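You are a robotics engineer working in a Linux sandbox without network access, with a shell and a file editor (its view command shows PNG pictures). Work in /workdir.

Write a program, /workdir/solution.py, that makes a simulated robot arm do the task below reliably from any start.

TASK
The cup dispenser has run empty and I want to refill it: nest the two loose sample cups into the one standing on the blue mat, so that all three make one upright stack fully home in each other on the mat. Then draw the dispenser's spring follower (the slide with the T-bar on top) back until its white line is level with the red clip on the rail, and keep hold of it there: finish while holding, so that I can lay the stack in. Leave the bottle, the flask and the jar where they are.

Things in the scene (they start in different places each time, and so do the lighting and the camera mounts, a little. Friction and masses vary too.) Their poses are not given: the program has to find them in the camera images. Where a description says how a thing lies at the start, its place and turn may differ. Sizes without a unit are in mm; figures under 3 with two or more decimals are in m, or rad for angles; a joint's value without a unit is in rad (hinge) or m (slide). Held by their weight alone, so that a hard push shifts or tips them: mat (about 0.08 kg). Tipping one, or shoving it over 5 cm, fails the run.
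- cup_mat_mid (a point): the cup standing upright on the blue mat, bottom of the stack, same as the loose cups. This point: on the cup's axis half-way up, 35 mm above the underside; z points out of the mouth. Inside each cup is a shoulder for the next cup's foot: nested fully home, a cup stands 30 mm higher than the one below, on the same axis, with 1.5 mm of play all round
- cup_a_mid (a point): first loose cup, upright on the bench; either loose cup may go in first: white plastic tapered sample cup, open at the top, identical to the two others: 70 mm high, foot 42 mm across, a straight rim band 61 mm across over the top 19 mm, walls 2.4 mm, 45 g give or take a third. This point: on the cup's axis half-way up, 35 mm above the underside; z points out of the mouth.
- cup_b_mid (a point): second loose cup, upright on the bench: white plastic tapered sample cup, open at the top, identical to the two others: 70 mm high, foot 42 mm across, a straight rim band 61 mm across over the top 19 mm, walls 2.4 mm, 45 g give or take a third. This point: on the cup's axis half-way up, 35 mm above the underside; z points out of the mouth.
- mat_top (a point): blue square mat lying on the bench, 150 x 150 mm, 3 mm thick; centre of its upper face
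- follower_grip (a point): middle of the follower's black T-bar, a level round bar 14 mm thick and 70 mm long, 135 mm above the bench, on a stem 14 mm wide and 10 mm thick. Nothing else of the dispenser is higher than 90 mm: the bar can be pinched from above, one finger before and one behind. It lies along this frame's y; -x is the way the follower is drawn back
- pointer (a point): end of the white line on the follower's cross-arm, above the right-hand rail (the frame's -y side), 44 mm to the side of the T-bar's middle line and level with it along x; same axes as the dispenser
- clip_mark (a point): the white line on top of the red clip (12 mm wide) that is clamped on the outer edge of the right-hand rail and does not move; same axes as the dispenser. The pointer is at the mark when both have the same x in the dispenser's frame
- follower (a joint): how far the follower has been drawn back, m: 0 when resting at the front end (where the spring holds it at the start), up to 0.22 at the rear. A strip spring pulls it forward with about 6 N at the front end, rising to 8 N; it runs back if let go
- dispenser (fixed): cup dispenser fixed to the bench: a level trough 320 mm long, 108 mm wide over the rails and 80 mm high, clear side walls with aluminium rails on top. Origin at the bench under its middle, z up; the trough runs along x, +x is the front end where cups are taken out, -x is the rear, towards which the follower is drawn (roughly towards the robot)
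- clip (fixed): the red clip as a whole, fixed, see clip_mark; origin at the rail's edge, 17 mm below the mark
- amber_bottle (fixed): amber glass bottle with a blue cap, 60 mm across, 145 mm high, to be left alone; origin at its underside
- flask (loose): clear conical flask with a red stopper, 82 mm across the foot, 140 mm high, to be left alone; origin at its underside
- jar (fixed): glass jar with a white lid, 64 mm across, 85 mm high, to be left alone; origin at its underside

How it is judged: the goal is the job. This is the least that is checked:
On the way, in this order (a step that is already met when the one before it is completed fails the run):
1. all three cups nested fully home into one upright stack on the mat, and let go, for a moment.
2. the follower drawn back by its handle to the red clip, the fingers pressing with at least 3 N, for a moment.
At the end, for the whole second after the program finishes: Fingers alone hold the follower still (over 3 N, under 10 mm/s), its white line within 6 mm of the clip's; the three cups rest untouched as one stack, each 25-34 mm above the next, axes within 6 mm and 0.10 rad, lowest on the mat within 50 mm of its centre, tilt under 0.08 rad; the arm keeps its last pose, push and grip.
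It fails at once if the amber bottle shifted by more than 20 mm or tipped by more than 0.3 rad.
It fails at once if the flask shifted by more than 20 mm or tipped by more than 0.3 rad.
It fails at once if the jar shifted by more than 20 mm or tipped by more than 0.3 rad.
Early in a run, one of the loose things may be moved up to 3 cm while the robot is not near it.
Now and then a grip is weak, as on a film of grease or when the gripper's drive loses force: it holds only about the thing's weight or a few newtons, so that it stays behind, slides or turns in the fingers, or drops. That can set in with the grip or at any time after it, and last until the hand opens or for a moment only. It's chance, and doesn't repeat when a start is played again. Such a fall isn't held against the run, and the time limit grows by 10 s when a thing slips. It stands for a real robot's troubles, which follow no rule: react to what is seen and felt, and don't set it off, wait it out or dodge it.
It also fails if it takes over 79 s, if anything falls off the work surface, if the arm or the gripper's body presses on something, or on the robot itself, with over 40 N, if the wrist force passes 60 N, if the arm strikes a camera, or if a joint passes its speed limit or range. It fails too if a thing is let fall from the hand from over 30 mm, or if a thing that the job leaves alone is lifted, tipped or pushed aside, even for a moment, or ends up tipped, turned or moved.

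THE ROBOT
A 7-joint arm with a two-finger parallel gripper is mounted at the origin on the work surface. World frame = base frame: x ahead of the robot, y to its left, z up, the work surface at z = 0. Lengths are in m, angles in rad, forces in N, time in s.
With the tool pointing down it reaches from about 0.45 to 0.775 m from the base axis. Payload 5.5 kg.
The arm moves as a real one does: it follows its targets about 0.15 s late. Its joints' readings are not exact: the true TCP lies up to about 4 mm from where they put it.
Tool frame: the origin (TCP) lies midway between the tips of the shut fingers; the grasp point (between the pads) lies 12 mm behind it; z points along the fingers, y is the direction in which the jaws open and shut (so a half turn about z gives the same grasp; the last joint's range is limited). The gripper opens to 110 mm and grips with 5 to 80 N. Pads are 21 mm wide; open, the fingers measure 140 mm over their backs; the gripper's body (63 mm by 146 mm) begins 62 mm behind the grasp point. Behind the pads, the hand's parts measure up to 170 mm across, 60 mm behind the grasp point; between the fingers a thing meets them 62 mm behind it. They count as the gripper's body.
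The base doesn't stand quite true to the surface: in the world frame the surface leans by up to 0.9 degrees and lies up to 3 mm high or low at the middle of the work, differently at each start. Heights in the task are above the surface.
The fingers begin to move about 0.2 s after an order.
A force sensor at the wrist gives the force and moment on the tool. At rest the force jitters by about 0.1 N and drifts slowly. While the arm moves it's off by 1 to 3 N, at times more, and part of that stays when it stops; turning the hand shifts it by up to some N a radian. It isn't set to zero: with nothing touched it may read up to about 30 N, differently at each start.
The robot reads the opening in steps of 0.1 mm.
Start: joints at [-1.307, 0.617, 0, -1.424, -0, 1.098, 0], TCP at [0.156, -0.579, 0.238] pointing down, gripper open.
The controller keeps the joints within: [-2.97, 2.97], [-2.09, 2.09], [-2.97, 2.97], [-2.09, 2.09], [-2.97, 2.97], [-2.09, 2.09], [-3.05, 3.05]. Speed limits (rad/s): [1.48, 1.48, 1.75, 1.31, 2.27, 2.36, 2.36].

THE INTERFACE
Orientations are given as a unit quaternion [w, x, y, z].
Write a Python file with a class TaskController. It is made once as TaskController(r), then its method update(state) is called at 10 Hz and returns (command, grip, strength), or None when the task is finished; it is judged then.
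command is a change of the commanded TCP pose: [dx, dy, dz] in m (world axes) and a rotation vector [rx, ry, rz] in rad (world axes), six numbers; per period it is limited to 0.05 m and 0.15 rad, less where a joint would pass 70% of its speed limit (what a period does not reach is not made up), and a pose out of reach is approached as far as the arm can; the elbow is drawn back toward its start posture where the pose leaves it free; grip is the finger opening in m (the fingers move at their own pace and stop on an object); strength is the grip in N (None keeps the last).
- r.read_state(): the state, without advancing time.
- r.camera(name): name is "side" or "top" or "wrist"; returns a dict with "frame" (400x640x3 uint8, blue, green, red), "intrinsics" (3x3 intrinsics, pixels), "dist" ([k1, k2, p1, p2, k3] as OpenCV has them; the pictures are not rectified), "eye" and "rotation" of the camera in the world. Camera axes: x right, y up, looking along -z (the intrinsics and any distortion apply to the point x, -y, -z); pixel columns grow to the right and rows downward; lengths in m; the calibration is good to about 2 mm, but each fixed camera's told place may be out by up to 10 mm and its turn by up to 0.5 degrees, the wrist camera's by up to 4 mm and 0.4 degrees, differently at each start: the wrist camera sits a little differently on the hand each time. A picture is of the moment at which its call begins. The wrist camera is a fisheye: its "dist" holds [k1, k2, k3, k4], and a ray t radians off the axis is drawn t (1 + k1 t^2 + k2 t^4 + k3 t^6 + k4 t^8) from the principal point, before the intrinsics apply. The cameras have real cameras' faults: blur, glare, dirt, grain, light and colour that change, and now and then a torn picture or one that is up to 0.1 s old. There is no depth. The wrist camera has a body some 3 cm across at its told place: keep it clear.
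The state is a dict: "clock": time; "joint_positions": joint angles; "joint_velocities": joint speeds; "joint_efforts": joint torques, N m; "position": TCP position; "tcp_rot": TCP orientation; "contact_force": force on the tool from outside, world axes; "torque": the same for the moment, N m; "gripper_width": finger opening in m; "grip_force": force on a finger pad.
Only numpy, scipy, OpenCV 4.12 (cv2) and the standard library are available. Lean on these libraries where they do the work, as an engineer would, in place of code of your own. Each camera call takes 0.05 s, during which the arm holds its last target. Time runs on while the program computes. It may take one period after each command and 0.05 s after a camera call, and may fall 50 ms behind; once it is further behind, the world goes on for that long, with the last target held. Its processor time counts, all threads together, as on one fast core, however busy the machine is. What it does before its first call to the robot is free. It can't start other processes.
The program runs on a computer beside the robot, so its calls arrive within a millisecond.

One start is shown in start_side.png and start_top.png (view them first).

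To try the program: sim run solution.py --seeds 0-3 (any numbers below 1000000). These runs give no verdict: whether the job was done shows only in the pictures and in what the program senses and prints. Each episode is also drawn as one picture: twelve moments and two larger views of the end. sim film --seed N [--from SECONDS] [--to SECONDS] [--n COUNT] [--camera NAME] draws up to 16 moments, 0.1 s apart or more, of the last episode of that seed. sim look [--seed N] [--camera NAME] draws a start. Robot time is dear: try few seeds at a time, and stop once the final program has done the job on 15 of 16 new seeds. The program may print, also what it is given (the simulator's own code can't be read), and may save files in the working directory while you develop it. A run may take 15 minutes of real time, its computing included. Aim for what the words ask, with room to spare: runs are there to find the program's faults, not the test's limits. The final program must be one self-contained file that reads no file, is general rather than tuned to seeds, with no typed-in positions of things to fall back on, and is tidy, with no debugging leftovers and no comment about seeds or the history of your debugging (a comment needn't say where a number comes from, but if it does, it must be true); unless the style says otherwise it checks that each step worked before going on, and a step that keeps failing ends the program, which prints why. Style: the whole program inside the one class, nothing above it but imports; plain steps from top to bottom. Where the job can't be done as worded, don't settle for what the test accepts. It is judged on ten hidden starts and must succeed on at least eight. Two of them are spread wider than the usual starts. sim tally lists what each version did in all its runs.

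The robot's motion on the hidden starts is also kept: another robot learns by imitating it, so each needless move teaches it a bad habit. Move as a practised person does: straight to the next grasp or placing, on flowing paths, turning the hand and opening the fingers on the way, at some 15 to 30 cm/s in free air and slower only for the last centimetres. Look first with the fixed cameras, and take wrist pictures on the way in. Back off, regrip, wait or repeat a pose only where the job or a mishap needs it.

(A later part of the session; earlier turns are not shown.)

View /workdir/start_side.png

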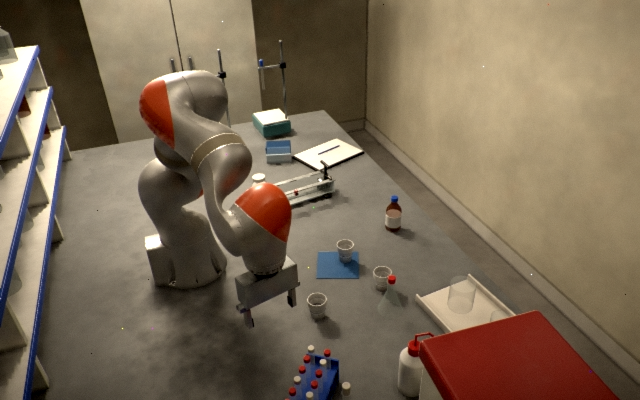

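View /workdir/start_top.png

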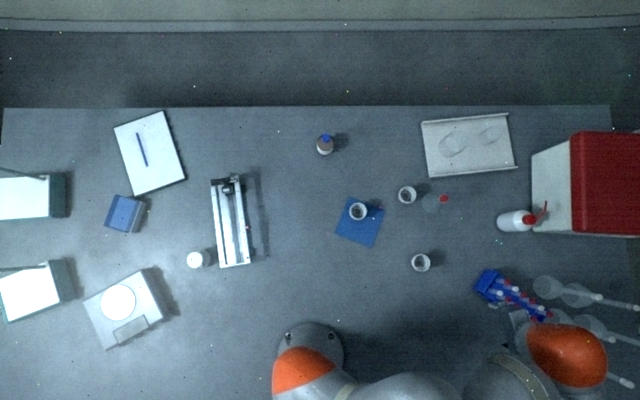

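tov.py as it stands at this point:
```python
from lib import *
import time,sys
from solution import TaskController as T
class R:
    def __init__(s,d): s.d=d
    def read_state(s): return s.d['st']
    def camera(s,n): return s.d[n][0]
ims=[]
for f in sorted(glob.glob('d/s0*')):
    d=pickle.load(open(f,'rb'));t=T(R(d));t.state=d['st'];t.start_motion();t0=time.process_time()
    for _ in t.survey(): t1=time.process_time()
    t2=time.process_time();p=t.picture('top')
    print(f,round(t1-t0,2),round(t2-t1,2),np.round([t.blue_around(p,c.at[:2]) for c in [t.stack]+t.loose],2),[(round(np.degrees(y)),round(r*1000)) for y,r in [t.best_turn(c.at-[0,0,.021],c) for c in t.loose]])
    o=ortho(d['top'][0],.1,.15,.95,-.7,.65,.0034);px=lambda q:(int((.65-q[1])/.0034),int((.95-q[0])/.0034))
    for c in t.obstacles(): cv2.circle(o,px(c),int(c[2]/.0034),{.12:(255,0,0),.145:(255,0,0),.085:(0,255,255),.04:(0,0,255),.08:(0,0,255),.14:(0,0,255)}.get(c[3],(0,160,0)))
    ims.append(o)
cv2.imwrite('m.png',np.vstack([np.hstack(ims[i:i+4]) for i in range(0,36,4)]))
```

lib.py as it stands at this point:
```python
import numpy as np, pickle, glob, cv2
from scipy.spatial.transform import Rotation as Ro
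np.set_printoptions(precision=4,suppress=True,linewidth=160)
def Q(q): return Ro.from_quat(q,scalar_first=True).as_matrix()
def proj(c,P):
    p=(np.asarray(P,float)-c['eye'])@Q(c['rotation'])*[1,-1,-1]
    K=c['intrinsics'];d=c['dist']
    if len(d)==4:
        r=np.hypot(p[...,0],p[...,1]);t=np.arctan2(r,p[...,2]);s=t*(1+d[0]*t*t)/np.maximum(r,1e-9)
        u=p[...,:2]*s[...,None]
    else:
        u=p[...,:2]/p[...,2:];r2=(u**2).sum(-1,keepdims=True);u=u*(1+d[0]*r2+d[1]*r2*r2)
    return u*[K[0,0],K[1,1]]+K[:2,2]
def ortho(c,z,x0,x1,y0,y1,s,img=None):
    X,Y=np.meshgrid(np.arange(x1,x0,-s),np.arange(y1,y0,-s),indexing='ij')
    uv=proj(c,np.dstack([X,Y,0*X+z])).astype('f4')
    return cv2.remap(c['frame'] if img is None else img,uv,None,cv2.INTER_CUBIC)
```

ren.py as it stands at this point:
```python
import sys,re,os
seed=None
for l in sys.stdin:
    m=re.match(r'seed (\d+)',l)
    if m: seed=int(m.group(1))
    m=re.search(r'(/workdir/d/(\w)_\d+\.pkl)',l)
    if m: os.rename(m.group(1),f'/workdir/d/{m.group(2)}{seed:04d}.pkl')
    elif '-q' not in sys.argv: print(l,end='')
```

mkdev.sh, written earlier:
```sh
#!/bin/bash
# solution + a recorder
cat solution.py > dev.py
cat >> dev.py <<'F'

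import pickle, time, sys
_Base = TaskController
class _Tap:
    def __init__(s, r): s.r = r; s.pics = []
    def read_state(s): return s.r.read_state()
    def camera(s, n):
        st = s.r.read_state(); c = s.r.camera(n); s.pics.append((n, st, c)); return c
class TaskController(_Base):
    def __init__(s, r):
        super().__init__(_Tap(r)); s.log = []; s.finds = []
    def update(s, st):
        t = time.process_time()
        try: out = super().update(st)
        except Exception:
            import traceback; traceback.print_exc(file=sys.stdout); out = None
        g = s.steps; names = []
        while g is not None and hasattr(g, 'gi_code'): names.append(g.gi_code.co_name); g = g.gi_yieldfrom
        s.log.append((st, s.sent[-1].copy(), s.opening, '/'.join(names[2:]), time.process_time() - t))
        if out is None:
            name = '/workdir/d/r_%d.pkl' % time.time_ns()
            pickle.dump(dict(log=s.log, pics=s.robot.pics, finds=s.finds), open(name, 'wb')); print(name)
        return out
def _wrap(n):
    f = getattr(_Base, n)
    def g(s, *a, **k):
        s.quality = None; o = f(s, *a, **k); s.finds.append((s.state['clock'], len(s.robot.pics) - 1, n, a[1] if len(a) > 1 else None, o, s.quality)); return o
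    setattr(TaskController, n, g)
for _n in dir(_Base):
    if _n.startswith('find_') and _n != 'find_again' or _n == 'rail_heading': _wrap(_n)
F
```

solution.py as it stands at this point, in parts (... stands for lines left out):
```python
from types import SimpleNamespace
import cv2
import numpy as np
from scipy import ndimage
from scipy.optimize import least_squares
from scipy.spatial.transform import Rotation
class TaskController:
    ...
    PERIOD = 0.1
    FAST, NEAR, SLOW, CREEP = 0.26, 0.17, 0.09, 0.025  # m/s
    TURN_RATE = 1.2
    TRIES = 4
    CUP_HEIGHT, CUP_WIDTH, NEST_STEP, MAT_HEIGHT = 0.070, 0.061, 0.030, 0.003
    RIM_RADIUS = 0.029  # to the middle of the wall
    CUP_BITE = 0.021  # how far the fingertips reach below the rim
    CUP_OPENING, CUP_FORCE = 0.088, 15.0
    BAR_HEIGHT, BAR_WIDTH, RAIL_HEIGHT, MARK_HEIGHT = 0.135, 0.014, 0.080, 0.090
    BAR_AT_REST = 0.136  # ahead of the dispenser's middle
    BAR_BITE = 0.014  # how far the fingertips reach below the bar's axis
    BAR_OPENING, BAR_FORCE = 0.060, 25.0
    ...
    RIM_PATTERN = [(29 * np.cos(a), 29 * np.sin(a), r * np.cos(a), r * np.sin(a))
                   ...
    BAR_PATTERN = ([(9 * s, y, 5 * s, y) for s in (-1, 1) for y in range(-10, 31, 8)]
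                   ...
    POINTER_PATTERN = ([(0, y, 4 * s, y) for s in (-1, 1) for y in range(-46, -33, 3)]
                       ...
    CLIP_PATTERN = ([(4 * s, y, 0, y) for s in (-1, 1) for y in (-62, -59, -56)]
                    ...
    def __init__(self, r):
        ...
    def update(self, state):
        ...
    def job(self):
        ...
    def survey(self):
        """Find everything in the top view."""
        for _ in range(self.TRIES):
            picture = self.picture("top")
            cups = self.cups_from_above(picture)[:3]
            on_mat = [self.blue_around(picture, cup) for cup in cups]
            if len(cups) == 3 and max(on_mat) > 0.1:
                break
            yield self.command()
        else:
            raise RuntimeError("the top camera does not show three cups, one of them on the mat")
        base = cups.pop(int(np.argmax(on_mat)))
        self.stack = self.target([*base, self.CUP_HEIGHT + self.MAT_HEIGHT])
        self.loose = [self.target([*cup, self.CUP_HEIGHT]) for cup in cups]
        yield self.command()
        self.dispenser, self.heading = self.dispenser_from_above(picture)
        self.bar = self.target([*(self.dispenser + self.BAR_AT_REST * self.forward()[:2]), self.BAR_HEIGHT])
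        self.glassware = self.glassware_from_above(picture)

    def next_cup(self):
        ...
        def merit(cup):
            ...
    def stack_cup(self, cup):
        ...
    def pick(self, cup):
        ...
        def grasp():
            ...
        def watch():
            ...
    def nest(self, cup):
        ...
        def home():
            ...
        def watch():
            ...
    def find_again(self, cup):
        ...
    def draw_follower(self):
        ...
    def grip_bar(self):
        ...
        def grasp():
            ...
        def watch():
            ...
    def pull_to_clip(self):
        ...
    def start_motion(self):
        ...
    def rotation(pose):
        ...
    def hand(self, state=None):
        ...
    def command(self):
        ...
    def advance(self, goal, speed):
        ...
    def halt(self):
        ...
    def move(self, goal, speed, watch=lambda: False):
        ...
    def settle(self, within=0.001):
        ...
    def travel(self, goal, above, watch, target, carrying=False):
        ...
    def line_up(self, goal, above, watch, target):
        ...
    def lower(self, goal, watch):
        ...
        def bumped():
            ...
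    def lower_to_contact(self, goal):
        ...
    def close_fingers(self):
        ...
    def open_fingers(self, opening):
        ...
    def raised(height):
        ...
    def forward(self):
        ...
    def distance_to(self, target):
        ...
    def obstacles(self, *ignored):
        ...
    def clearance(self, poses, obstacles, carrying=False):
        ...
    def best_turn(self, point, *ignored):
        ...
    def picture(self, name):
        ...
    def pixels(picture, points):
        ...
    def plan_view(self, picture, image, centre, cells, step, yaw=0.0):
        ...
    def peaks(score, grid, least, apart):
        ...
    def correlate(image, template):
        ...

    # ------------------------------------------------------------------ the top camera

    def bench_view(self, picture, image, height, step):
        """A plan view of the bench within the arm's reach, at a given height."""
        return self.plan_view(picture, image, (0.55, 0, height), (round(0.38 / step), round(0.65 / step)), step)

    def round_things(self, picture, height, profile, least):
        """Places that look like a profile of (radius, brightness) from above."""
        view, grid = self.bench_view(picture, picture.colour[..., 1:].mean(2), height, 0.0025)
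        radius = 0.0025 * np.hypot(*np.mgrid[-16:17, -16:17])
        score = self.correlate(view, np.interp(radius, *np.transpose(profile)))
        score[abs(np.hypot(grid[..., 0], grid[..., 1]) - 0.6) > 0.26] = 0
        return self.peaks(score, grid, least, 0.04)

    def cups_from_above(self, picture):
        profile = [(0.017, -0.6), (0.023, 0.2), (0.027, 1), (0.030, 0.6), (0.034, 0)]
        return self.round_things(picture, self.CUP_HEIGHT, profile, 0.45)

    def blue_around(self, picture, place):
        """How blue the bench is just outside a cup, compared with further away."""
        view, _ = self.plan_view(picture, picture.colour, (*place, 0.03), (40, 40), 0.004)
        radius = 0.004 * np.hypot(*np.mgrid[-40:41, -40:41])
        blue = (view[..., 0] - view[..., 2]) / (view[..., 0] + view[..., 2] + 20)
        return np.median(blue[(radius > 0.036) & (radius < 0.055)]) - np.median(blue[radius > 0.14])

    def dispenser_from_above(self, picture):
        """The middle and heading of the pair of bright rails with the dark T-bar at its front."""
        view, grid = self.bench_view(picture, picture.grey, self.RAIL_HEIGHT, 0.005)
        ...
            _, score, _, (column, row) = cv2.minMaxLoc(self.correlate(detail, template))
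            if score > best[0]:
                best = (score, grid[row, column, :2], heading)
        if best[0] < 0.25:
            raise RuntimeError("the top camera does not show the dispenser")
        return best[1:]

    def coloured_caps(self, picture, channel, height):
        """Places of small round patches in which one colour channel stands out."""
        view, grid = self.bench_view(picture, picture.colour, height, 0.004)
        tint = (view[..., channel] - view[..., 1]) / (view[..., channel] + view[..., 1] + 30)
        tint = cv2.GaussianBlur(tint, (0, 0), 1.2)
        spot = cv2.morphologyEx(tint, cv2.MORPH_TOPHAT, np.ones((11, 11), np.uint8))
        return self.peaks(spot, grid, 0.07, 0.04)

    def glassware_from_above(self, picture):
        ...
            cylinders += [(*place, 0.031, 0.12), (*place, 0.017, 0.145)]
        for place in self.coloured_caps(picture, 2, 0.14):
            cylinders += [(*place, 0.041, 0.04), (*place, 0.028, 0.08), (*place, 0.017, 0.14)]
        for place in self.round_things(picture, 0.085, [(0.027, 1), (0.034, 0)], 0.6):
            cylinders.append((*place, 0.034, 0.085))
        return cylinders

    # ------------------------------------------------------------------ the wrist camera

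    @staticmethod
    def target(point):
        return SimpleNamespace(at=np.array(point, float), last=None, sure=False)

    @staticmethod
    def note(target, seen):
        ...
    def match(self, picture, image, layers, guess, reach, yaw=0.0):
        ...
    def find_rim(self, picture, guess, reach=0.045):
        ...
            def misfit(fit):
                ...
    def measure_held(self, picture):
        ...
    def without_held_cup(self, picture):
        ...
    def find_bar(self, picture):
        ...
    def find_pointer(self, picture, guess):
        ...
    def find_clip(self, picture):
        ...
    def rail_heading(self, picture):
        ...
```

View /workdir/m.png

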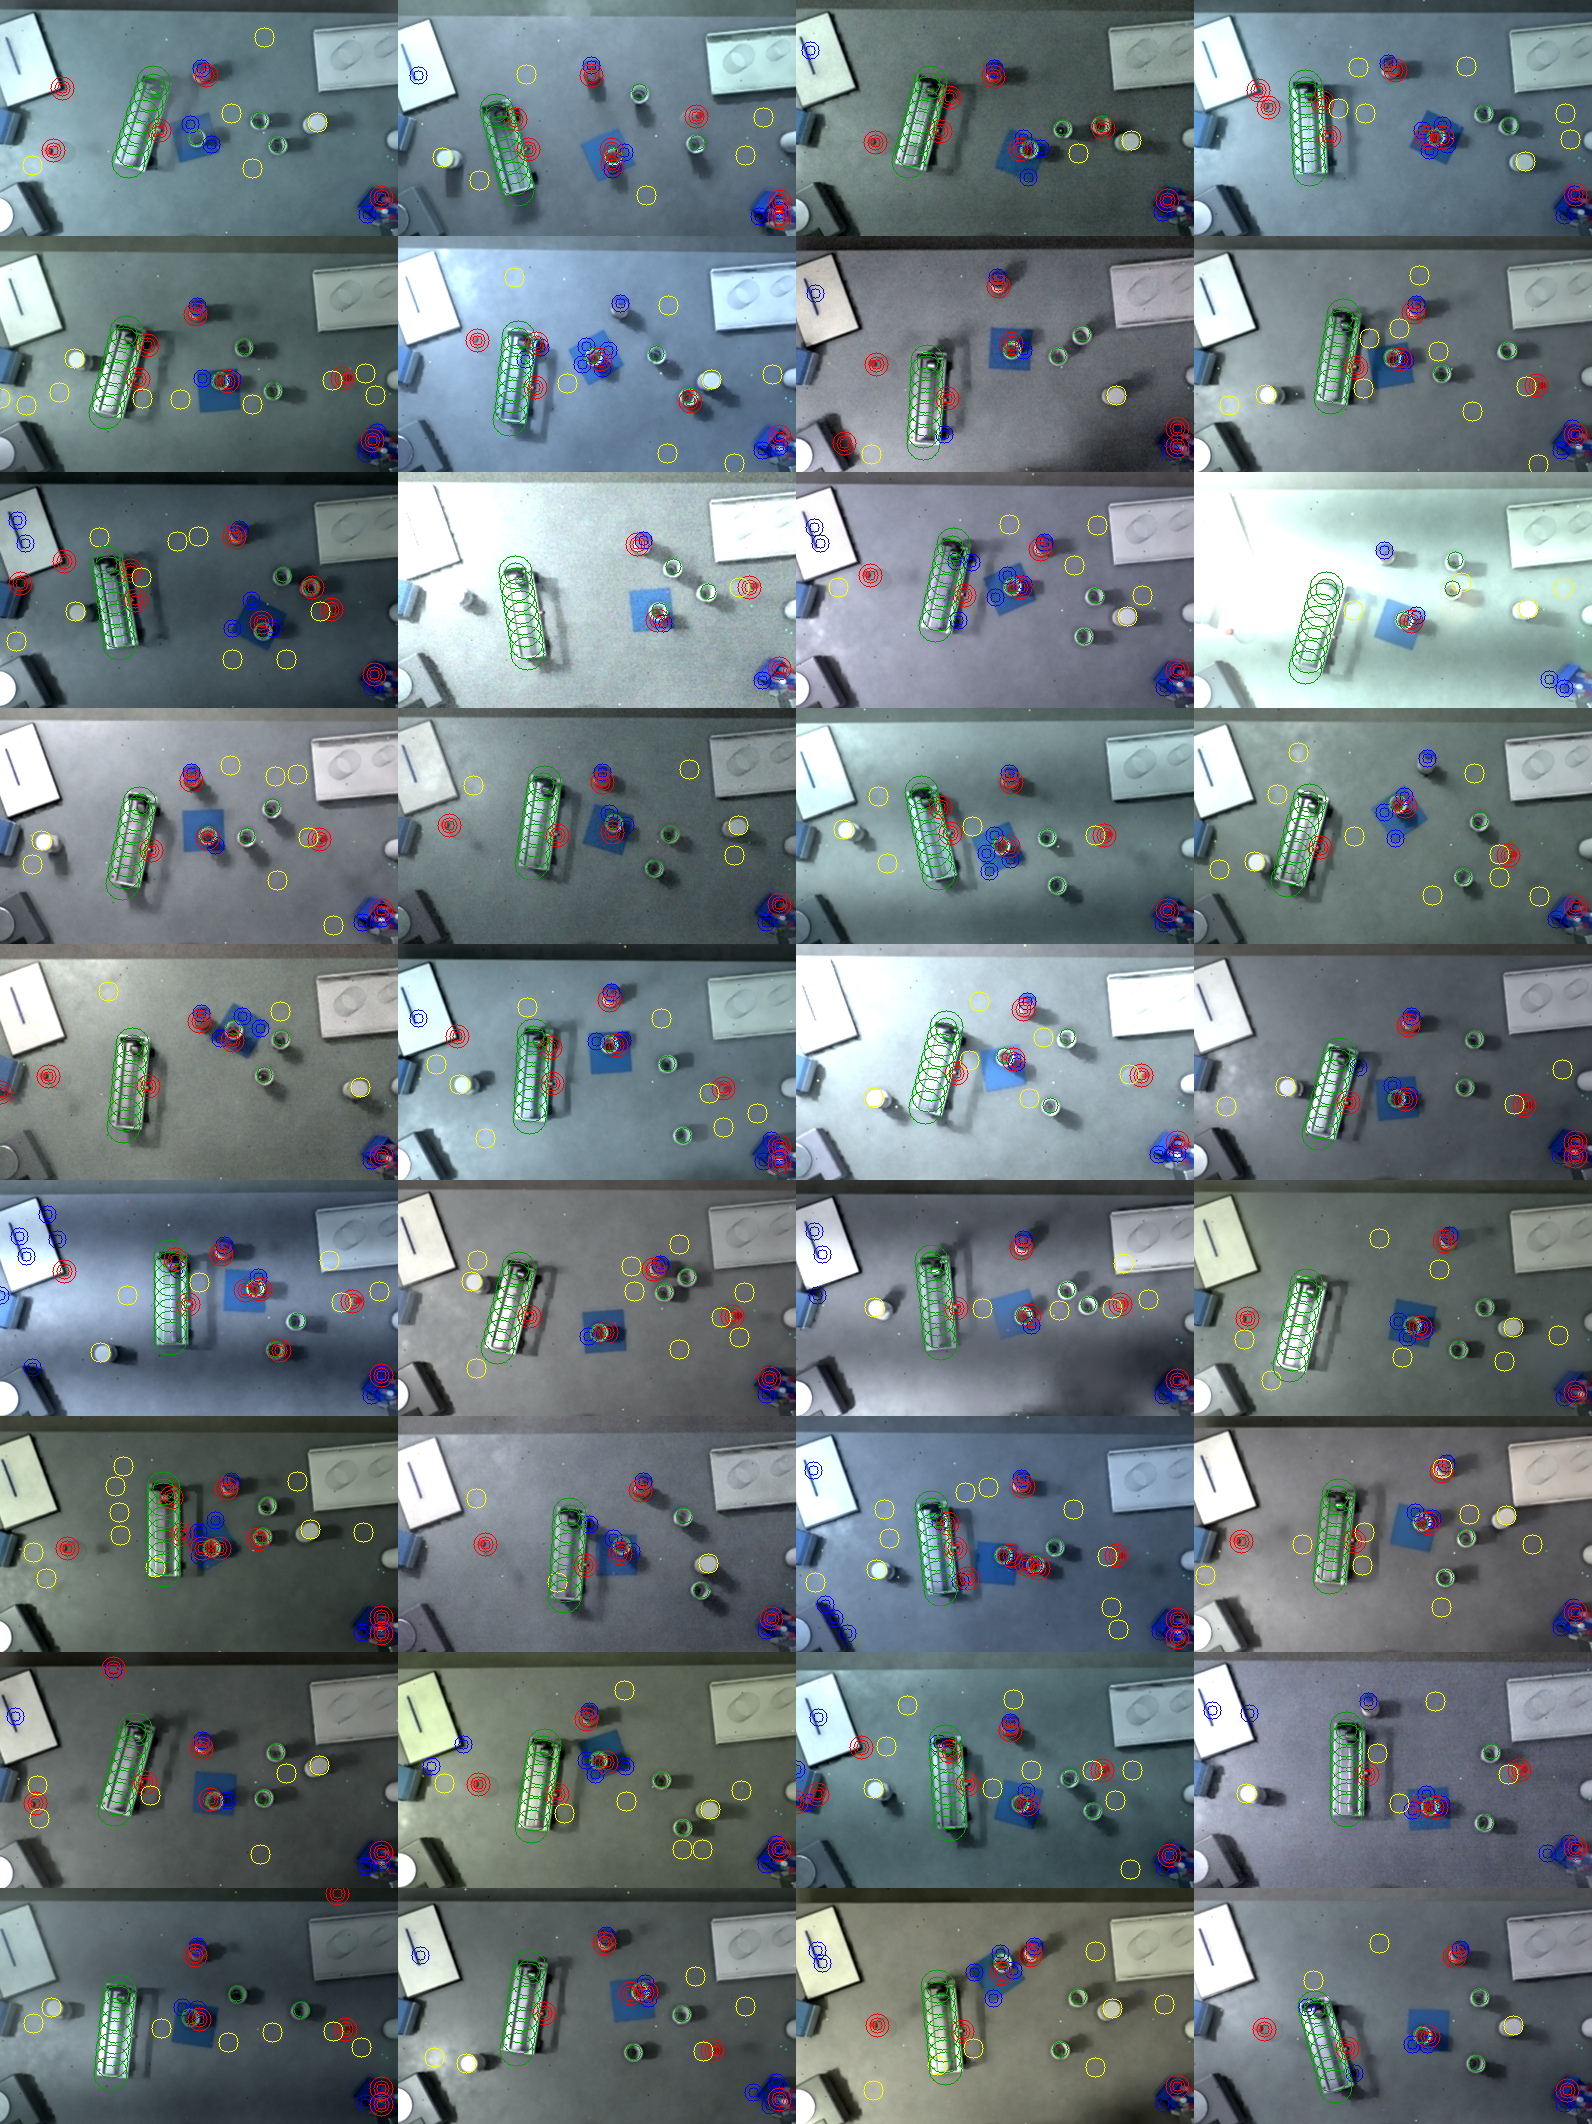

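```bash
cd /workdir; cat > ed.py <<'E'
import re
def sub(old,new,f='solution.py'):
    s=open(f).read(); assert s.count(old)==1,(s.count(old),old); open(f,'w').write(s.replace(old,new))
def between(a,b,new,f='solution.py'):
    s=open(f).read(); i=s.index(a); j=s.index(b,i) if b else len(s); open(f,'w').write(s[:i]+new+s[j:])
E
python3 - <<'E'
from ed import *
between('    def round_things','    def blue_around','''    def cups_from_above(self, picture):
        """Places that show a bright ring with a darker inside, best first."""
        view, grid = self.bench_view(picture, picture.colour[..., 1:].mean(2), self.CUP_HEIGHT, 0.0025)
        radius = 0.0025 * np.hypot(*np.mgrid[-15:16, -15:16])
        score = self.correlate(view, np.interp(radius, [0.017, 0.023, 0.027, 0.030, 0.034], [-0.6, 0.2, 1, 0.6, 0]))
        score[abs(np.hypot(grid[..., 0], grid[..., 1]) - 0.6) > 0.26] = 0
        return self.peaks(score, grid, 0.45, 0.04)

''')
between('    def coloured_caps','    # ------------------------------------------------------------------ the wrist','''    def best_spot(self, picture, image, height, radius, taken):
        """The round patch that stands out best on all sides, away from the cylinders already taken."""
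        step = 0.004
        view, grid = self.bench_view(picture, cv2.GaussianBlur(image, (0, 0), 0.8), height, step)
        contrasts = []
        for angle in np.arange(12) * np.pi / 6:
            inside, outside = (np.roll(view, np.round(r / step * np.array([np.cos(angle), np.sin(angle)])).astype(int),
                                       (0, 1)) for r in (radius - 0.008, radius + 0.008))
            contrasts.append(np.minimum(inside, view) - outside)
        score = np.mean(contrasts, 0) - np.std(contrasts, 0)
        score[(grid[..., 0] < 0.3) | (np.hypot(grid[..., 0], grid[..., 1]) > 0.92)] = 0
        for place in self.peaks(score, grid, 2, 0.04):
            if np.all(np.linalg.norm(taken[:, :2] - place, axis=1) > taken[:, 2] + 0.015):
                return [place]
        return []

    def find_glassware(self, picture):
        """Note the bottle by its blue cap, the flask by its red stopper and the jar by its white lid."""
        blue, green, red = cv2.split(picture.colour)
        self.glassware = []
        for image, height, radius, shape in (
                (blue + red - 2 * green - abs(red - green), 0.145, 0.014, [(0.031, 0.12), (0.017, 0.145)]),
                (red - np.maximum(green, blue), 0.14, 0.013, [(0.041, 0.04), (0.028, 0.08), (0.017, 0.14)]),
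                (picture.grey, 0.085, 0.031, [(0.034, 0.085)])):
            for place in self.best_spot(picture, image, height, radius, self.obstacles()):
                self.glassware += [(*place, *ring) for ring in shape]

''')
sub("        self.glassware = self.glassware_from_above(picture)\n","        yield self.command()\n        self.find_glassware(picture)\n")
E
sed -i "s/_n != 'find_again'/_n not in ('find_again','find_glassware')/" mkdev.sh
python3 tov.py
```

View /workdir/m.png

```text
d/s0000.pkl 0.09 0.04 [ 0.19  0.   -0.  ] [(80, 35), (80, 35)]
d/s0001.pkl 0.08 0.04 [0.36 0.   0.  ] [(75, 34), (20, 33)]
d/s0002.pkl 0.07 0.03 [ 0.46 -0.   -0.  ] [(105, 35), (105, 35)]
d/s0003.pkl 0.07 0.03 [0.41 0.   0.  ] [(100, 35), (100, 35)]
d/s0004.pkl 0.07 0.03 [ 0.41 -0.   -0.  ] [(105, 35), (105, 35)]
d/s0005.pkl 0.07 0.05 [ 0.33 -0.01  0.  ] [(105, 35), (105, 35)]
d/s0006.pkl 0.07 0.08 [ 0.42 -0.   -0.  ] [(105, 35), (105, 35)]
d/s0007.pkl 0.08 0.08 [ 0.43 -0.    0.  ] [(105, 35), (105, 35)]
d/s0008.pkl 0.09 0.11 [0.44 0.   0.01] [(105, 35), (205, 35)]
d/s0009.pkl 0.12 0.11 [ 0.33 -0.   -0.  ] [(95, 35), (130, 35)]
d/s0010.pkl 0.13 0.05 [0.39 0.   0.  ] [(105, 35), (105, 35)]
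d/s0011.pkl 0.12 0.05 [ 0.23 -0.   -0.04] [(135, 35), (135, 35)]
d/s0012.pkl 0.11 0.04 [ 0.37 -0.    0.  ] [(105, 35), (105, 35)]
d/s0013.pkl 0.1 0.04 [ 0.39 -0.01 -0.02] [(105, 35), (105, 35)]
d/s0014.pkl 0.09 0.04 [ 0.39 -0.01 -0.01] [(105, 35), (105, 35)]
d/s0015.pkl 0.1 0.04 [0.35 0.   0.  ] [(105, 35), (105, 35)]
d/s0016.pkl 0.09 0.04 [ 0.38 -0.01 -0.  ] [(105, 35), (105, 35)]
d/s0017.pkl 0.09 0.04 [ 0.42 -0.    0.  ] [(105, 35), (105, 35)]
d/s0018.pkl 0.1 0.04 [ 0.32 -0.    0.  ] [(105, 35), (105, 35)]
d/s0019.pkl 0.08 0.09 [ 0.41 -0.   -0.  ] [(105, 35), (105, 35)]
d/s0020.pkl 0.09 0.09 [ 0.36  0.01 -0.02] [(105, 35), (105, 35)]
d/s0021.pkl 0.1 0.08 [0.4 0.  0. ] [(0, 17), (90, 35)]
d/s0022.pkl 0.08 0.07 [ 0.27 -0.   -0.  ] [(85, 35), (45, 25)]
d/s0023.pkl 0.06 0.07 [ 0.45 -0.    0.  ] [(105, 35), (105, 35)]
d/s0024.pkl 0.07 0.07 [ 0.5  0.  -0. ] [(125, 35), (125, 35)]
d/s0025.pkl 0.07 0.07 [ 0.39 -0.    0.01] [(135, 35), (105, 35)]
d/s0026.pkl 0.07 0.07 [0.4  0.   0.01] [(105, 35), (105, 35)]
d/s0027.pkl 0.07 0.08 [ 0.4 -0.  -0. ] [(105, 35), (105, 35)]
d/s0028.pkl 0.07 0.08 [ 0.43 -0.    0.  ] [(105, 35), (105, 35)]
d/s0029.pkl 0.07 0.07 [ 0.42 -0.    0.  ] [(105, 35), (105, 35)]
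d/s0030.pkl 0.07 0.08 [ 0.4  -0.01  0.  ] [(135, 14), (125, 35)]
d/s0031.pkl 0.06 0.04 [ 0.39  0.   -0.01] [(105, 35), (100, 28)]
d/s0032.pkl 0.06 0.03 [ 0.38 -0.   -0.  ] [(105, 35), (105, 35)]
d/s0033.pkl 0.06 0.03 [ 0.45  0.   -0.  ] [(105, 35), (105, 35)]
d/s0034.pkl 0.06 0.03 [ 0.44 -0.    0.  ] [(105, 35), (105, 35)]
d/s0035.pkl 0.07 0.03 [ 0.39 -0.   -0.  ] [(105, 35), (105, 35)]
```

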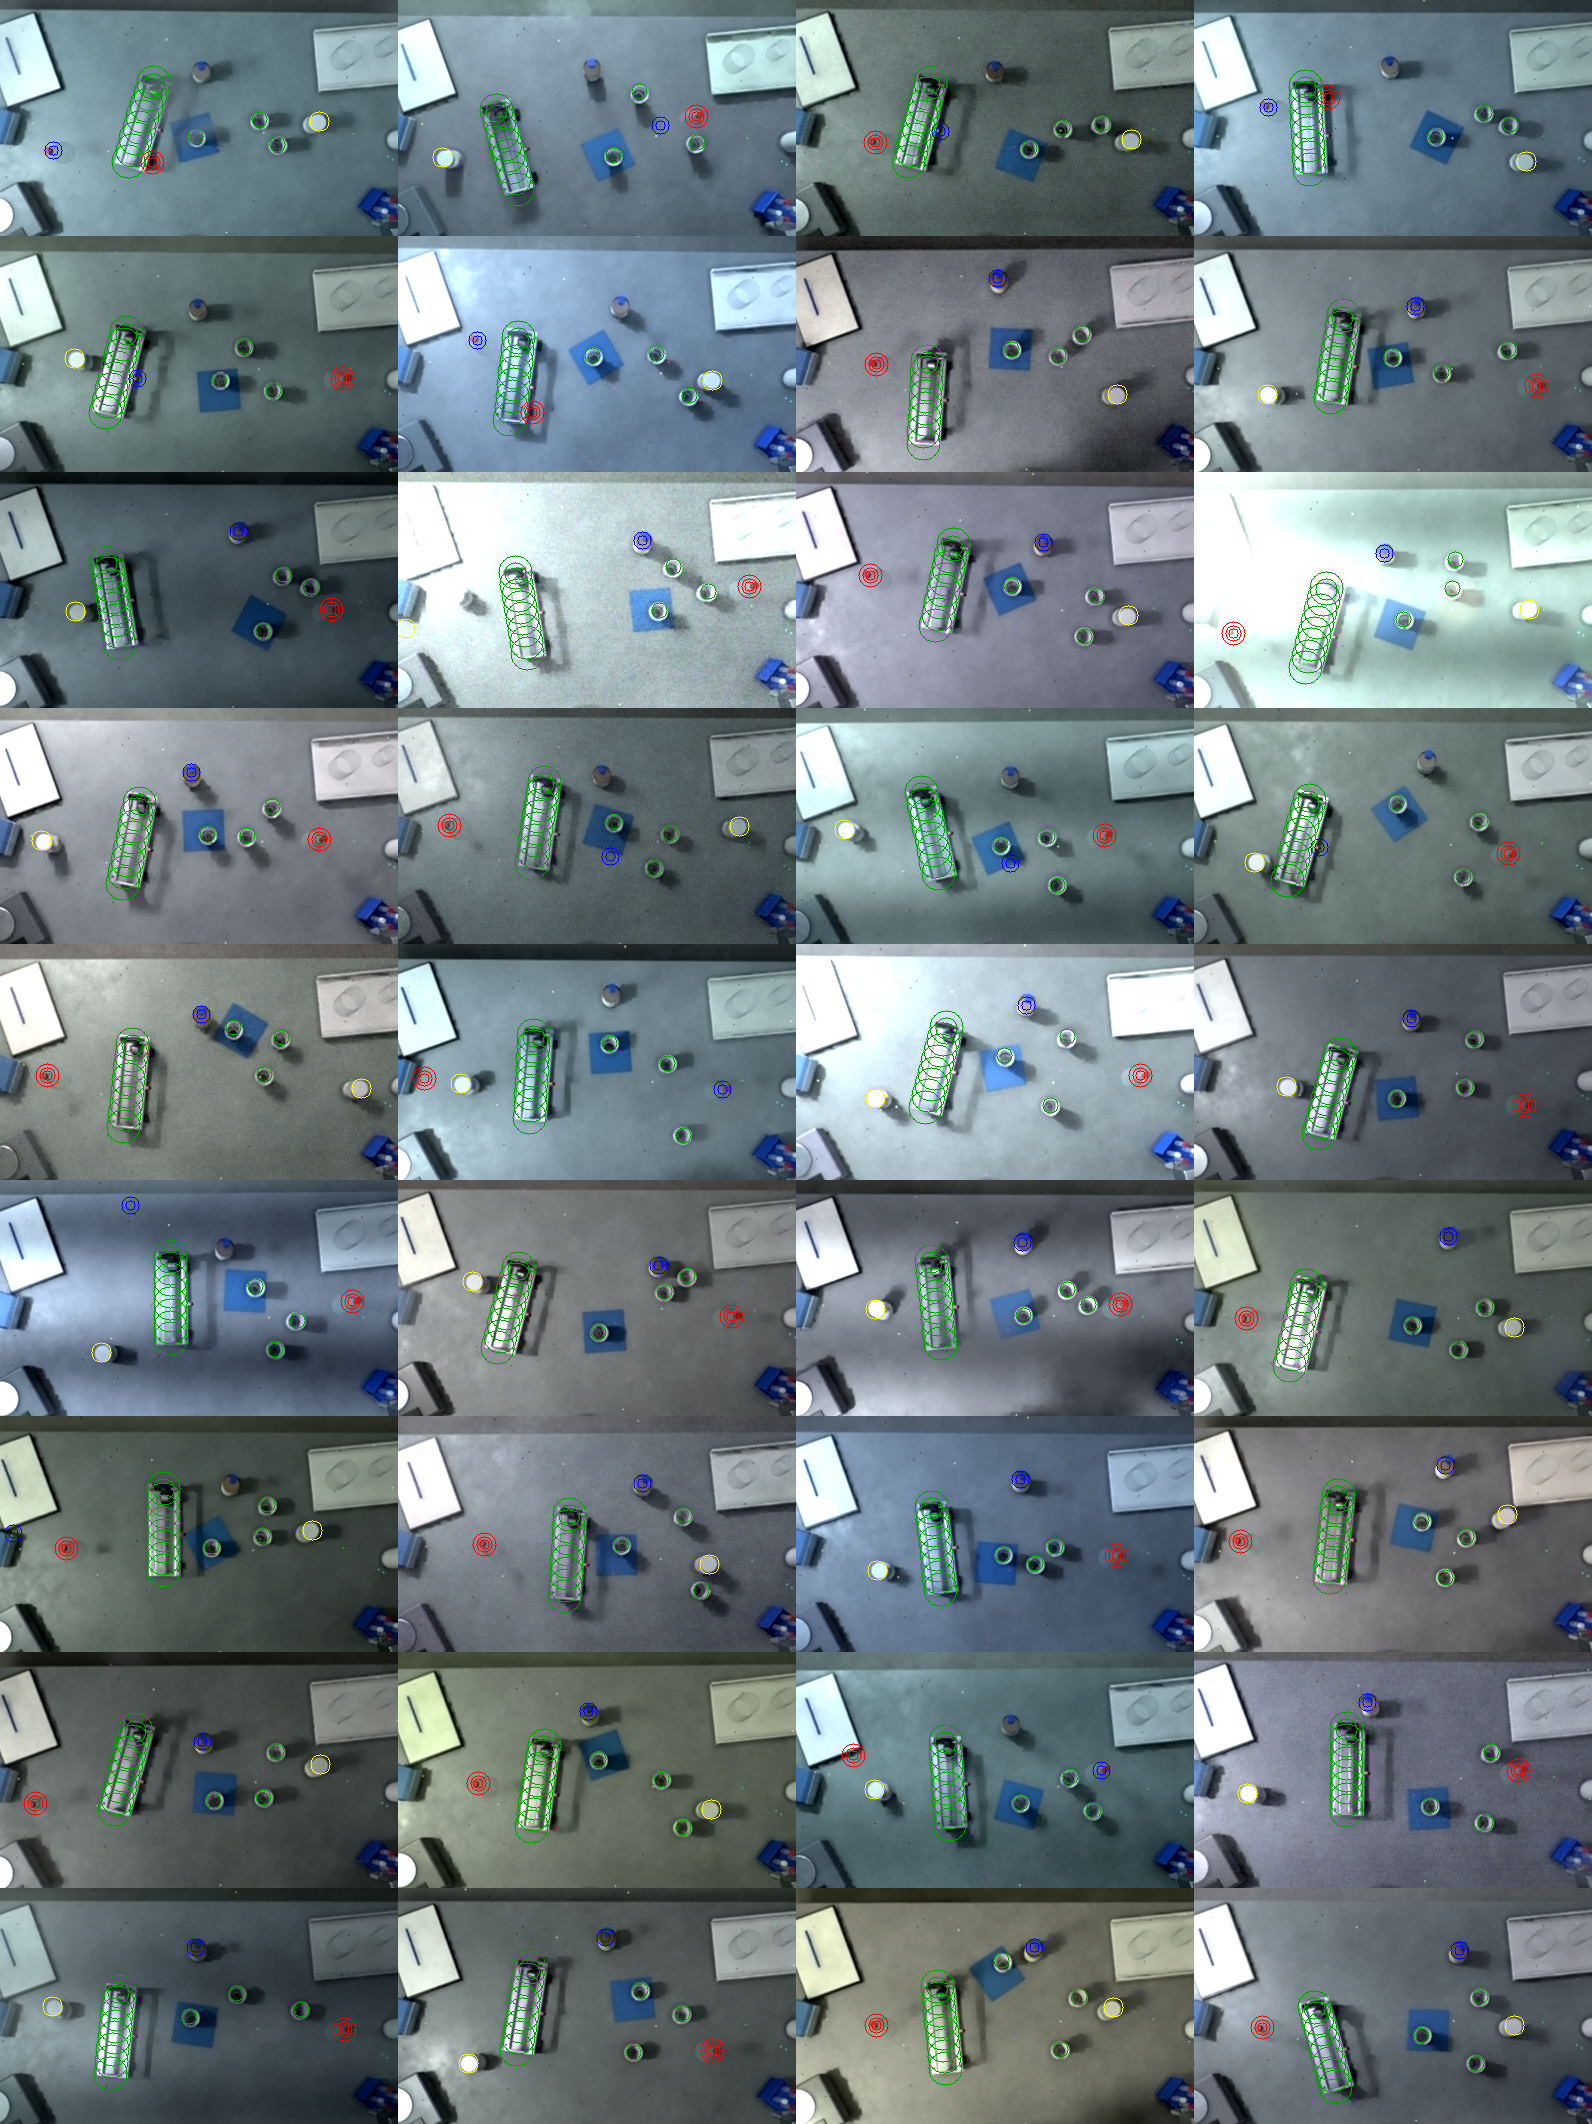

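```bash
cd /workdir; python3 - <<'E'
from ed import *
sub("        blue, green, red = cv2.split(picture.colour)\n","""        bench = np.median(self.bench_view(picture, picture.colour, 0, 0.02)[0], axis=(0, 1))
        blue, green, red = cv2.split(picture.colour * (bench.mean() / bench))
""")
sub("""                (blue + red - 2 * green - abs(red - green), 0.145, 0.014, [(0.031, 0.12), (0.017, 0.145)]),
                (red - np.maximum(green, blue), 0.14, 0.013, [(0.041, 0.04), (0.028, 0.08), (0.017, 0.14)]),
""","""                (red - np.maximum(green, blue), 0.14, 0.013, [(0.041, 0.04), (0.028, 0.08), (0.017, 0.14)]),
                (blue - np.maximum(green, red), 0.145, 0.014, [(0.031, 0.12), (0.017, 0.145)]),
""")
E
cat > tsc.py <<'E'
from lib import *
from solution import TaskController as T
class R:
    def __init__(s,d): s.d=d
    def read_state(s): return s.d['st']
    def camera(s,n): return s.d[n][0]
class U(T):
    def peaks(s,score,grid,least,apart):
        p=T.peaks(score,grid,least,apart)
        if least==2:
            tk=s.obstacles();q=[a for a in p if np.all(np.linalg.norm(tk[:,:2]-a,axis=1)>tk[:,2]+.015)][:2]
            print([(round(float(score[(grid[...,:2]==a).all(2)][0])),*np.round(a,2).tolist()) for a in q],end=' ')
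        return p
for f in sorted(glob.glob('d/s0*')):
    d=pickle.load(open(f,'rb'));t=U(R(d));t.state=d['st'];t.start_motion();print(f[3:7],end=' ');list(t.survey());print()
E
python3 tsc.py
```

```text
0000 [(76, 0.44, 0.47), (6, 0.65, 0.45)] [(48, 0.71, -0.03), (20, 0.71, 0.57)] [(53, 0.54, -0.44), (10, 0.63, 0.62)] 
0001 [(82, 0.55, -0.36), (5, 0.88, 0.24)] [(60, 0.73, -0.01), (25, 0.68, 0.58)] [(58, 0.41, 0.5), (7, 0.61, 0.62)] 
0002 [(60, 0.47, 0.38), (6, 0.51, -0.35)] [(47, 0.71, -0.02), (12, 0.71, 0.58)] [(61, 0.47, -0.49), (7, 0.63, 0.62)] 
0003 [(61, 0.59, 0.4), (5, 0.58, 0.59)] [(44, 0.73, -0.01), (33, 0.69, 0.56)] [(46, 0.4, -0.48), (10, 0.59, 0.16)] 
0004 [(64, 0.47, -0.52), (4, 0.64, 0.44)] [(42, 0.71, -0.02), (16, 0.69, 0.56)] [(67, 0.53, 0.4), (8, 0.39, 0.17)] 
0005 [(75, 0.59, 0.38), (8, 0.88, 0.22)] [(62, 0.72, -0.11), (22, 0.69, 0.56)] [(60, 0.46, -0.42), (4, 0.66, 0.48)] 
0006 [(82, 0.51, 0.38), (7, 0.77, -0.04)] [(47, 0.81, -0.04), (20, 0.69, 0.56)] [(55, 0.41, -0.44), (2, 0.33, 0.02)] 
0007 [(71, 0.44, -0.52), (5, 0.4, 0.4)] [(50, 0.72, -0.11), (17, 0.69, 0.56)] [(66, 0.41, 0.4), (14, 0.61, 0.05)] 
0008 [(52, 0.48, -0.48), (3, 0.73, -0.14)] [(35, 0.75, -0.16), (19, 0.7, 0.56)] [(56, 0.47, 0.39), (5, 0.59, 0.18)] 
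0009 [(72, 0.56, -0.54), (6, 0.57, 0.56)] [(72, 0.72, -0.18), (16, 0.64, 0.42)] [(5, 0.42, 0.62), (5, 0.55, -0.31)] 
0010 [(80, 0.6, 0.4), (3, 0.68, -0.17)] [(53, 0.71, -0.19), (23, 0.71, 0.57)] [(60, 0.46, -0.48), (9, 0.61, 0.04)] 
0011 [(24, 0.4, 0.52), (7, 0.48, -0.42)] [(66, 0.68, 0.0), (22, 0.46, -0.11)] [(18, 0.48, -0.49), (9, 0.47, 0.11)] 
0012 [(65, 0.5, -0.44), (5, 0.69, -0.0)] [(61, 0.73, 0.0), (15, 0.7, 0.57)] [(64, 0.5, 0.51), (7, 0.66, 0.49)] 
0013 [(56, 0.55, 0.48), (4, 0.69, -0.05)] [(42, 0.73, -0.04), (16, 0.71, 0.58)] [(49, 0.55, -0.51), (5, 0.58, 0.02)] 
0014 [(74, 0.52, -0.4), (10, 0.52, 0.45)] [(52, 0.73, -0.08), (25, 0.69, 0.57)] [(57, 0.54, 0.48), (8, 0.61, 0.62)] 
0015 [(69, 0.45, -0.42), (5, 0.74, -0.14)] [(61, 0.78, -0.14), (23, 0.69, 0.57)] [(75, 0.43, 0.44), (12, 0.61, 0.62)] 
0016 [(67, 0.5, 0.49), (7, 0.68, -0.04)] [(56, 0.71, -0.03), (11, 0.69, 0.56)] [(47, 0.46, -0.58), (8, 0.65, 0.47)] 
0017 [(58, 0.45, -0.45), (5, 0.46, 0.43)] [(51, 0.79, -0.08), (23, 0.69, 0.58)] [(62, 0.47, 0.44), (12, 0.61, 0.62)] 
0018 [(89, 0.5, -0.52), (10, 0.47, -0.64)] [(78, 0.75, -0.14), (17, 0.3, -0.6)] [(18, 0.43, 0.38), (14, 0.56, 0.06)] 
0019 [(59, 0.4, -0.47), (4, 0.67, -0.09)] [(44, 0.7, -0.09), (16, 0.7, 0.58)] [(82, 0.47, 0.34), (10, 0.62, 0.62)] 
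0020 [(71, 0.54, -0.55), (10, 0.64, 0.44)] [(43, 0.73, -0.11), (26, 0.68, 0.56)] [(70, 0.36, 0.3), (10, 0.67, -0.47)] 
0021 [(62, 0.49, -0.48), (3, 0.64, -0.22)] [(45, 0.66, -0.24), (14, 0.71, 0.58)] [(59, 0.61, 0.4), (9, 0.67, 0.5)] 
0022 [(90, 0.53, -0.45), (4, 0.88, 0.23)] [(51, 0.75, -0.12), (25, 0.69, 0.56)] [(59, 0.51, 0.38), (8, 0.66, -0.46)] 
0023 [(51, 0.48, 0.47), (3, 0.64, 0.43)] [(37, 0.76, -0.22), (15, 0.7, 0.56)] [(47, 0.45, -0.44), (7, 0.67, 0.48)] 
0024 [(59, 0.5, 0.42), (3, 0.63, 0.45)] [(38, 0.73, -0.14), (11, 0.68, 0.58)] [(51, 0.56, -0.41), (10, 0.61, 0.62)] 
0025 [(67, 0.51, 0.36), (5, 0.69, -0.18)] [(45, 0.73, -0.18), (19, 0.68, 0.56)] [(47, 0.45, -0.41), (4, 0.66, -0.46)] 
0026 [(72, 0.47, -0.44), (6, 0.63, 0.44)] [(46, 0.74, -0.12), (41, 0.69, 0.56)] [(80, 0.43, 0.37), (5, 0.57, 0.5)] 
0027 [(90, 0.52, 0.49), (5, 0.75, -0.19)] [(48, 0.79, -0.21), (9, 0.7, 0.56)] [(47, 0.61, -0.42), (7, 0.56, 0.07)] 
0028 [(64, 0.43, 0.53), (4, 0.61, -0.04)] [(44, 0.65, -0.04), (13, 0.69, 0.58)] [(33, 0.57, -0.44), (13, 0.61, 0.62)] 
0029 [(71, 0.5, 0.38), (4, 0.58, 0.58)] [(42, 0.75, 0.0), (12, 0.53, -0.02)] [(58, 0.41, -0.42), (7, 0.39, 0.09)] 
0030 [(68, 0.55, -0.39), (7, 0.57, 0.58)] [(49, 0.71, -0.08), (25, 0.68, 0.56)] [(72, 0.48, 0.38), (7, 0.65, 0.48)] 
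0031 [(72, 0.55, -0.45), (4, 0.75, 0.06)] [(53, 0.78, 0.06), (26, 0.71, 0.57)] [(71, 0.47, 0.47), (10, 0.63, 0.62)] 
0032 [(44, 0.47, -0.52), (2, 0.53, 0.43)] [(32, 0.75, -0.02), (8, 0.69, 0.58)] [(33, 0.55, 0.47), (3, 0.81, -0.43)] 
0033 [(62, 0.4, -0.42), (3, 0.75, -0.05)] [(46, 0.79, -0.06), (14, 0.7, 0.56)] [(78, 0.35, 0.41), (12, 0.38, 0.52)] 
0034 [(86, 0.48, 0.38), (4, 0.71, -0.15)] [(55, 0.75, -0.16), (10, 0.69, 0.56)] [(58, 0.54, -0.43), (5, 0.66, 0.48)] 
0035 [(64, 0.47, 0.42), (4, 0.71, -0.23)] [(51, 0.74, -0.26), (17, 0.71, 0.57)] [(45, 0.48, -0.44), (6, 0.66, 0.49)]
```

```bash
cd /workdir; python3 - <<'E'
from ed import *
sub("> 0.92)] = 0","> 0.87)] = 0")
sub("        yield self.command()\n        self.dispenser,","        self.dispenser,")
sub("        yield self.command()\n        self.find_glassware","        self.find_glassware")
E
cat > show.py <<'E'
from lib import *
import sys
d=pickle.load(open(f'd/r{int(sys.argv[1]):04d}.pkl','rb'));a,b=(float(x) for x in sys.argv[2:4]) if len(sys.argv)>2 else (0,99)
f0=d['log'][0][0]['contact_force']
for st,sent,op,nm,ct in d['log']:
    if a<=st['clock']<=b:
        print('%.2f'%st['clock'],np.round(st['position']*1000,1),np.round(sent[:3]*1000-st['position']*1000,1),'yaw %.0f'%np.degrees(sent[3]),'w %.1f g %.1f'%(st['gripper_width']*1000,st['grip_force']),np.round(st['contact_force']-f0,1),nm,'%.0f'%(ct*1000))
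        for t,i,n,g,o,q in d['finds']:
            if t==st['clock']: print('       ',i,n,None if o is None else np.round(o*1000,1),None if q is None else np.round(q,4))
E
./mkdev.sh; sim run dev.py --seeds 0-3 | python3 ren.py; python3 show.py 2
```

```text
seed 0: ran (21.98 s, 0.23 s of it while the program computed)
  peaks (forces smoothed over 0.04 s; joint_speed as a share of its limit): {'wrist_N': 31.25, 'joint_speed': 0.65}
  printed:
    seat -0.003524258996008278 [-2.64236311e-05 -1.75556698e-03 -2.06453582e-02] [ 0.47717583 -0.0139495   0.08085494]
    top [ 0.47758886 -0.01404922  0.1083616 ]
    seat 0.0005473474095250147 [-0.00062234 -0.00167241 -0.02168992] [ 0.4785738  -0.01352492  0.10734845]
    top [ 0.47848017 -0.01392591  0.13944169]
    gap -0.0004910447719222667 -0.14699999999999996
    Done: the cups are stacked and the follower is held at the clip.
seed 1: stopped at 64.08 s: the program stopped with an error, or used up its computing time (64.08 s, 0.28 s of it while the program computed)
  peaks (forces smoothed over 0.04 s; joint_speed as a share of its limit): {'wrist_N': 54.04, 'joint_speed': 0.68}
  printed:
    Traceback (most recent call last):
      File "/workdir/dev.py", line 687, in update
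        pickle.dump(dict(log=s.log, pics=s.robot.pics, finds=s.finds), open(name, 'wb')); print(name)
        ~~~~~~~~~~~^^^^^^^^^^^^^^^^^^^^^^^^^^^^^^^^^^^^^^^^^^^^^^^^^^^^^^^^^^^^^^^^^^^^^
    OSError: [Errno 27] File too large
    seat -0.001971963516883307 [-0.0006713   0.00249801 -0.02315908] [ 0.42823416 -0.09603764  0.07711519]
    top [ 0.42806121 -0.09617727  0.10608707]
    seat 0.0002493772827864005 [ 0.00075843  0.00239069 -0.02071165] [ 0.42832495 -0.09638775  0.10612647]
    top [ 0.42715144 -0.09584509  0.13675699]
    27.8 s: the white lines could not be brought level
    39.8 s: the white lines could not be brought level
    51.8 s: the white lines could not be brought level
    63.8 s: the white lines could not be brought level
    Stopped: the follower could not be drawn back, as the white lines could not be brought level.
seed 2: stopped at 30.30 s: the program stopped with an error, or used up its computing time (30.3 s, 0.35 s of it while the program computed)
  peaks (forces smoothed over 0.04 s; joint_speed as a share of its limit): {'wrist_N': 29.51, 'joint_speed': 0.52}
  printed:
    Traceback (most recent call last):
      File "/workdir/dev.py", line 687, in update
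        pickle.dump(dict(log=s.log, pics=s.robot.pics, finds=s.finds), open(name, 'wb')); print(name)
        ~~~~~~~~~~~^^^^^^^^^^^^^^^^^^^^^^^^^^^^^^^^^^^^^^^^^^^^^^^^^^^^^^^^^^^^^^^^^^^^^
    OSError: [Errno 27] File too large
    seat 0.00017070338213572012 [-0.00022493 -0.00059062 -0.02088017] [ 0.43409487 -0.14110328  0.07179224]
    top [ 0.43400373 -0.14102772  0.1021843 ]
    seat 0.013679503469193194 [-0.00025163 -0.00063658 -0.02086569] [ 0.43379097 -0.14102178  0.08654315]
    top [ 0.43324887 -0.1376056   0.12486057]
    14.0 s: the cup did not go home
    19.1 s: the cup is not where it was expected
    23.9 s: the cup is not where it was expected
    28.6 s: the cup is not where it was expected
    Stopped: a cup could not be nested, as the cup is not where it was expected.
seed 3: stopped at 64.57 s: the program stopped with an error, or used up its computing time (64.57 s, 0.42 s of it while the program computed)
  peaks (forces smoothed over 0.04 s; joint_speed as a share of its limit): {'wrist_N': 54.71, 'joint_speed': 0.68}
  printed:
    Traceback (most recent call last):
      File "/workdir/dev.py", line 687, in update
        pickle.dump(dict(log=s.log, pics=s.robot.pics, finds=s.finds), open(name, 'wb')); print(name)
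        ~~~~~~~~~~~^^^^^^^^^^^^^^^^^^^^^^^^^^^^^^^^^^^^^^^^^^^^^^^^^^^^^^^^^^^^^^^^^^^^^
    OSError: [Errno 27] File too large
    seat -0.0019652363808314866 [-0.00045695 -0.00027941 -0.02209814] [ 0.48772911 -0.16688486  0.07411822]
    top [ 0.48778961 -0.16710811  0.10282198]
    seat -0.0017480556686359505 [-8.83760907e-05 -2.39282621e-04 -2.08477072e-02] [ 0.48818344 -0.16665469  0.10297896]
    top [ 0.48834377 -0.16683251  0.13203572]
    28.0 s: the white lines could not be brought level
    40.1 s: the white lines could not be brought level
    52.2 s: the white lines could not be brought level
    64.3 s: the white lines could not be brought level
    Stopped: the follower could not be drawn back, as the white lines could not be brought level.
seed 0 drawn, picture: /workdir/pics/film_48_0.png
seed 1 drawn, picture: /workdir/pics/film_48_1.png
seed 2 drawn, picture: /workdir/pics/film_48_2.png
seed 3 drawn, picture: /workdir/pics/film_48_3.png
4 run
Traceback (most recent call last):
  File "/workdir/show.py", line 3, in <module>
    d=pickle.load(open(f'd/r{int(sys.argv[1]):04d}.pkl','rb'));a,b=(float(x) for x in sys.argv[2:4]) if len(sys.argv)>2 else (0,99)
                  ~~~~^^^^^^^^^^^^^^^^^^^^^^^^^^^^^^^^^^^^^^^
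FileNotFoundError: [Errno 2] No such file or directory: 'd/r0002.pkl'
```

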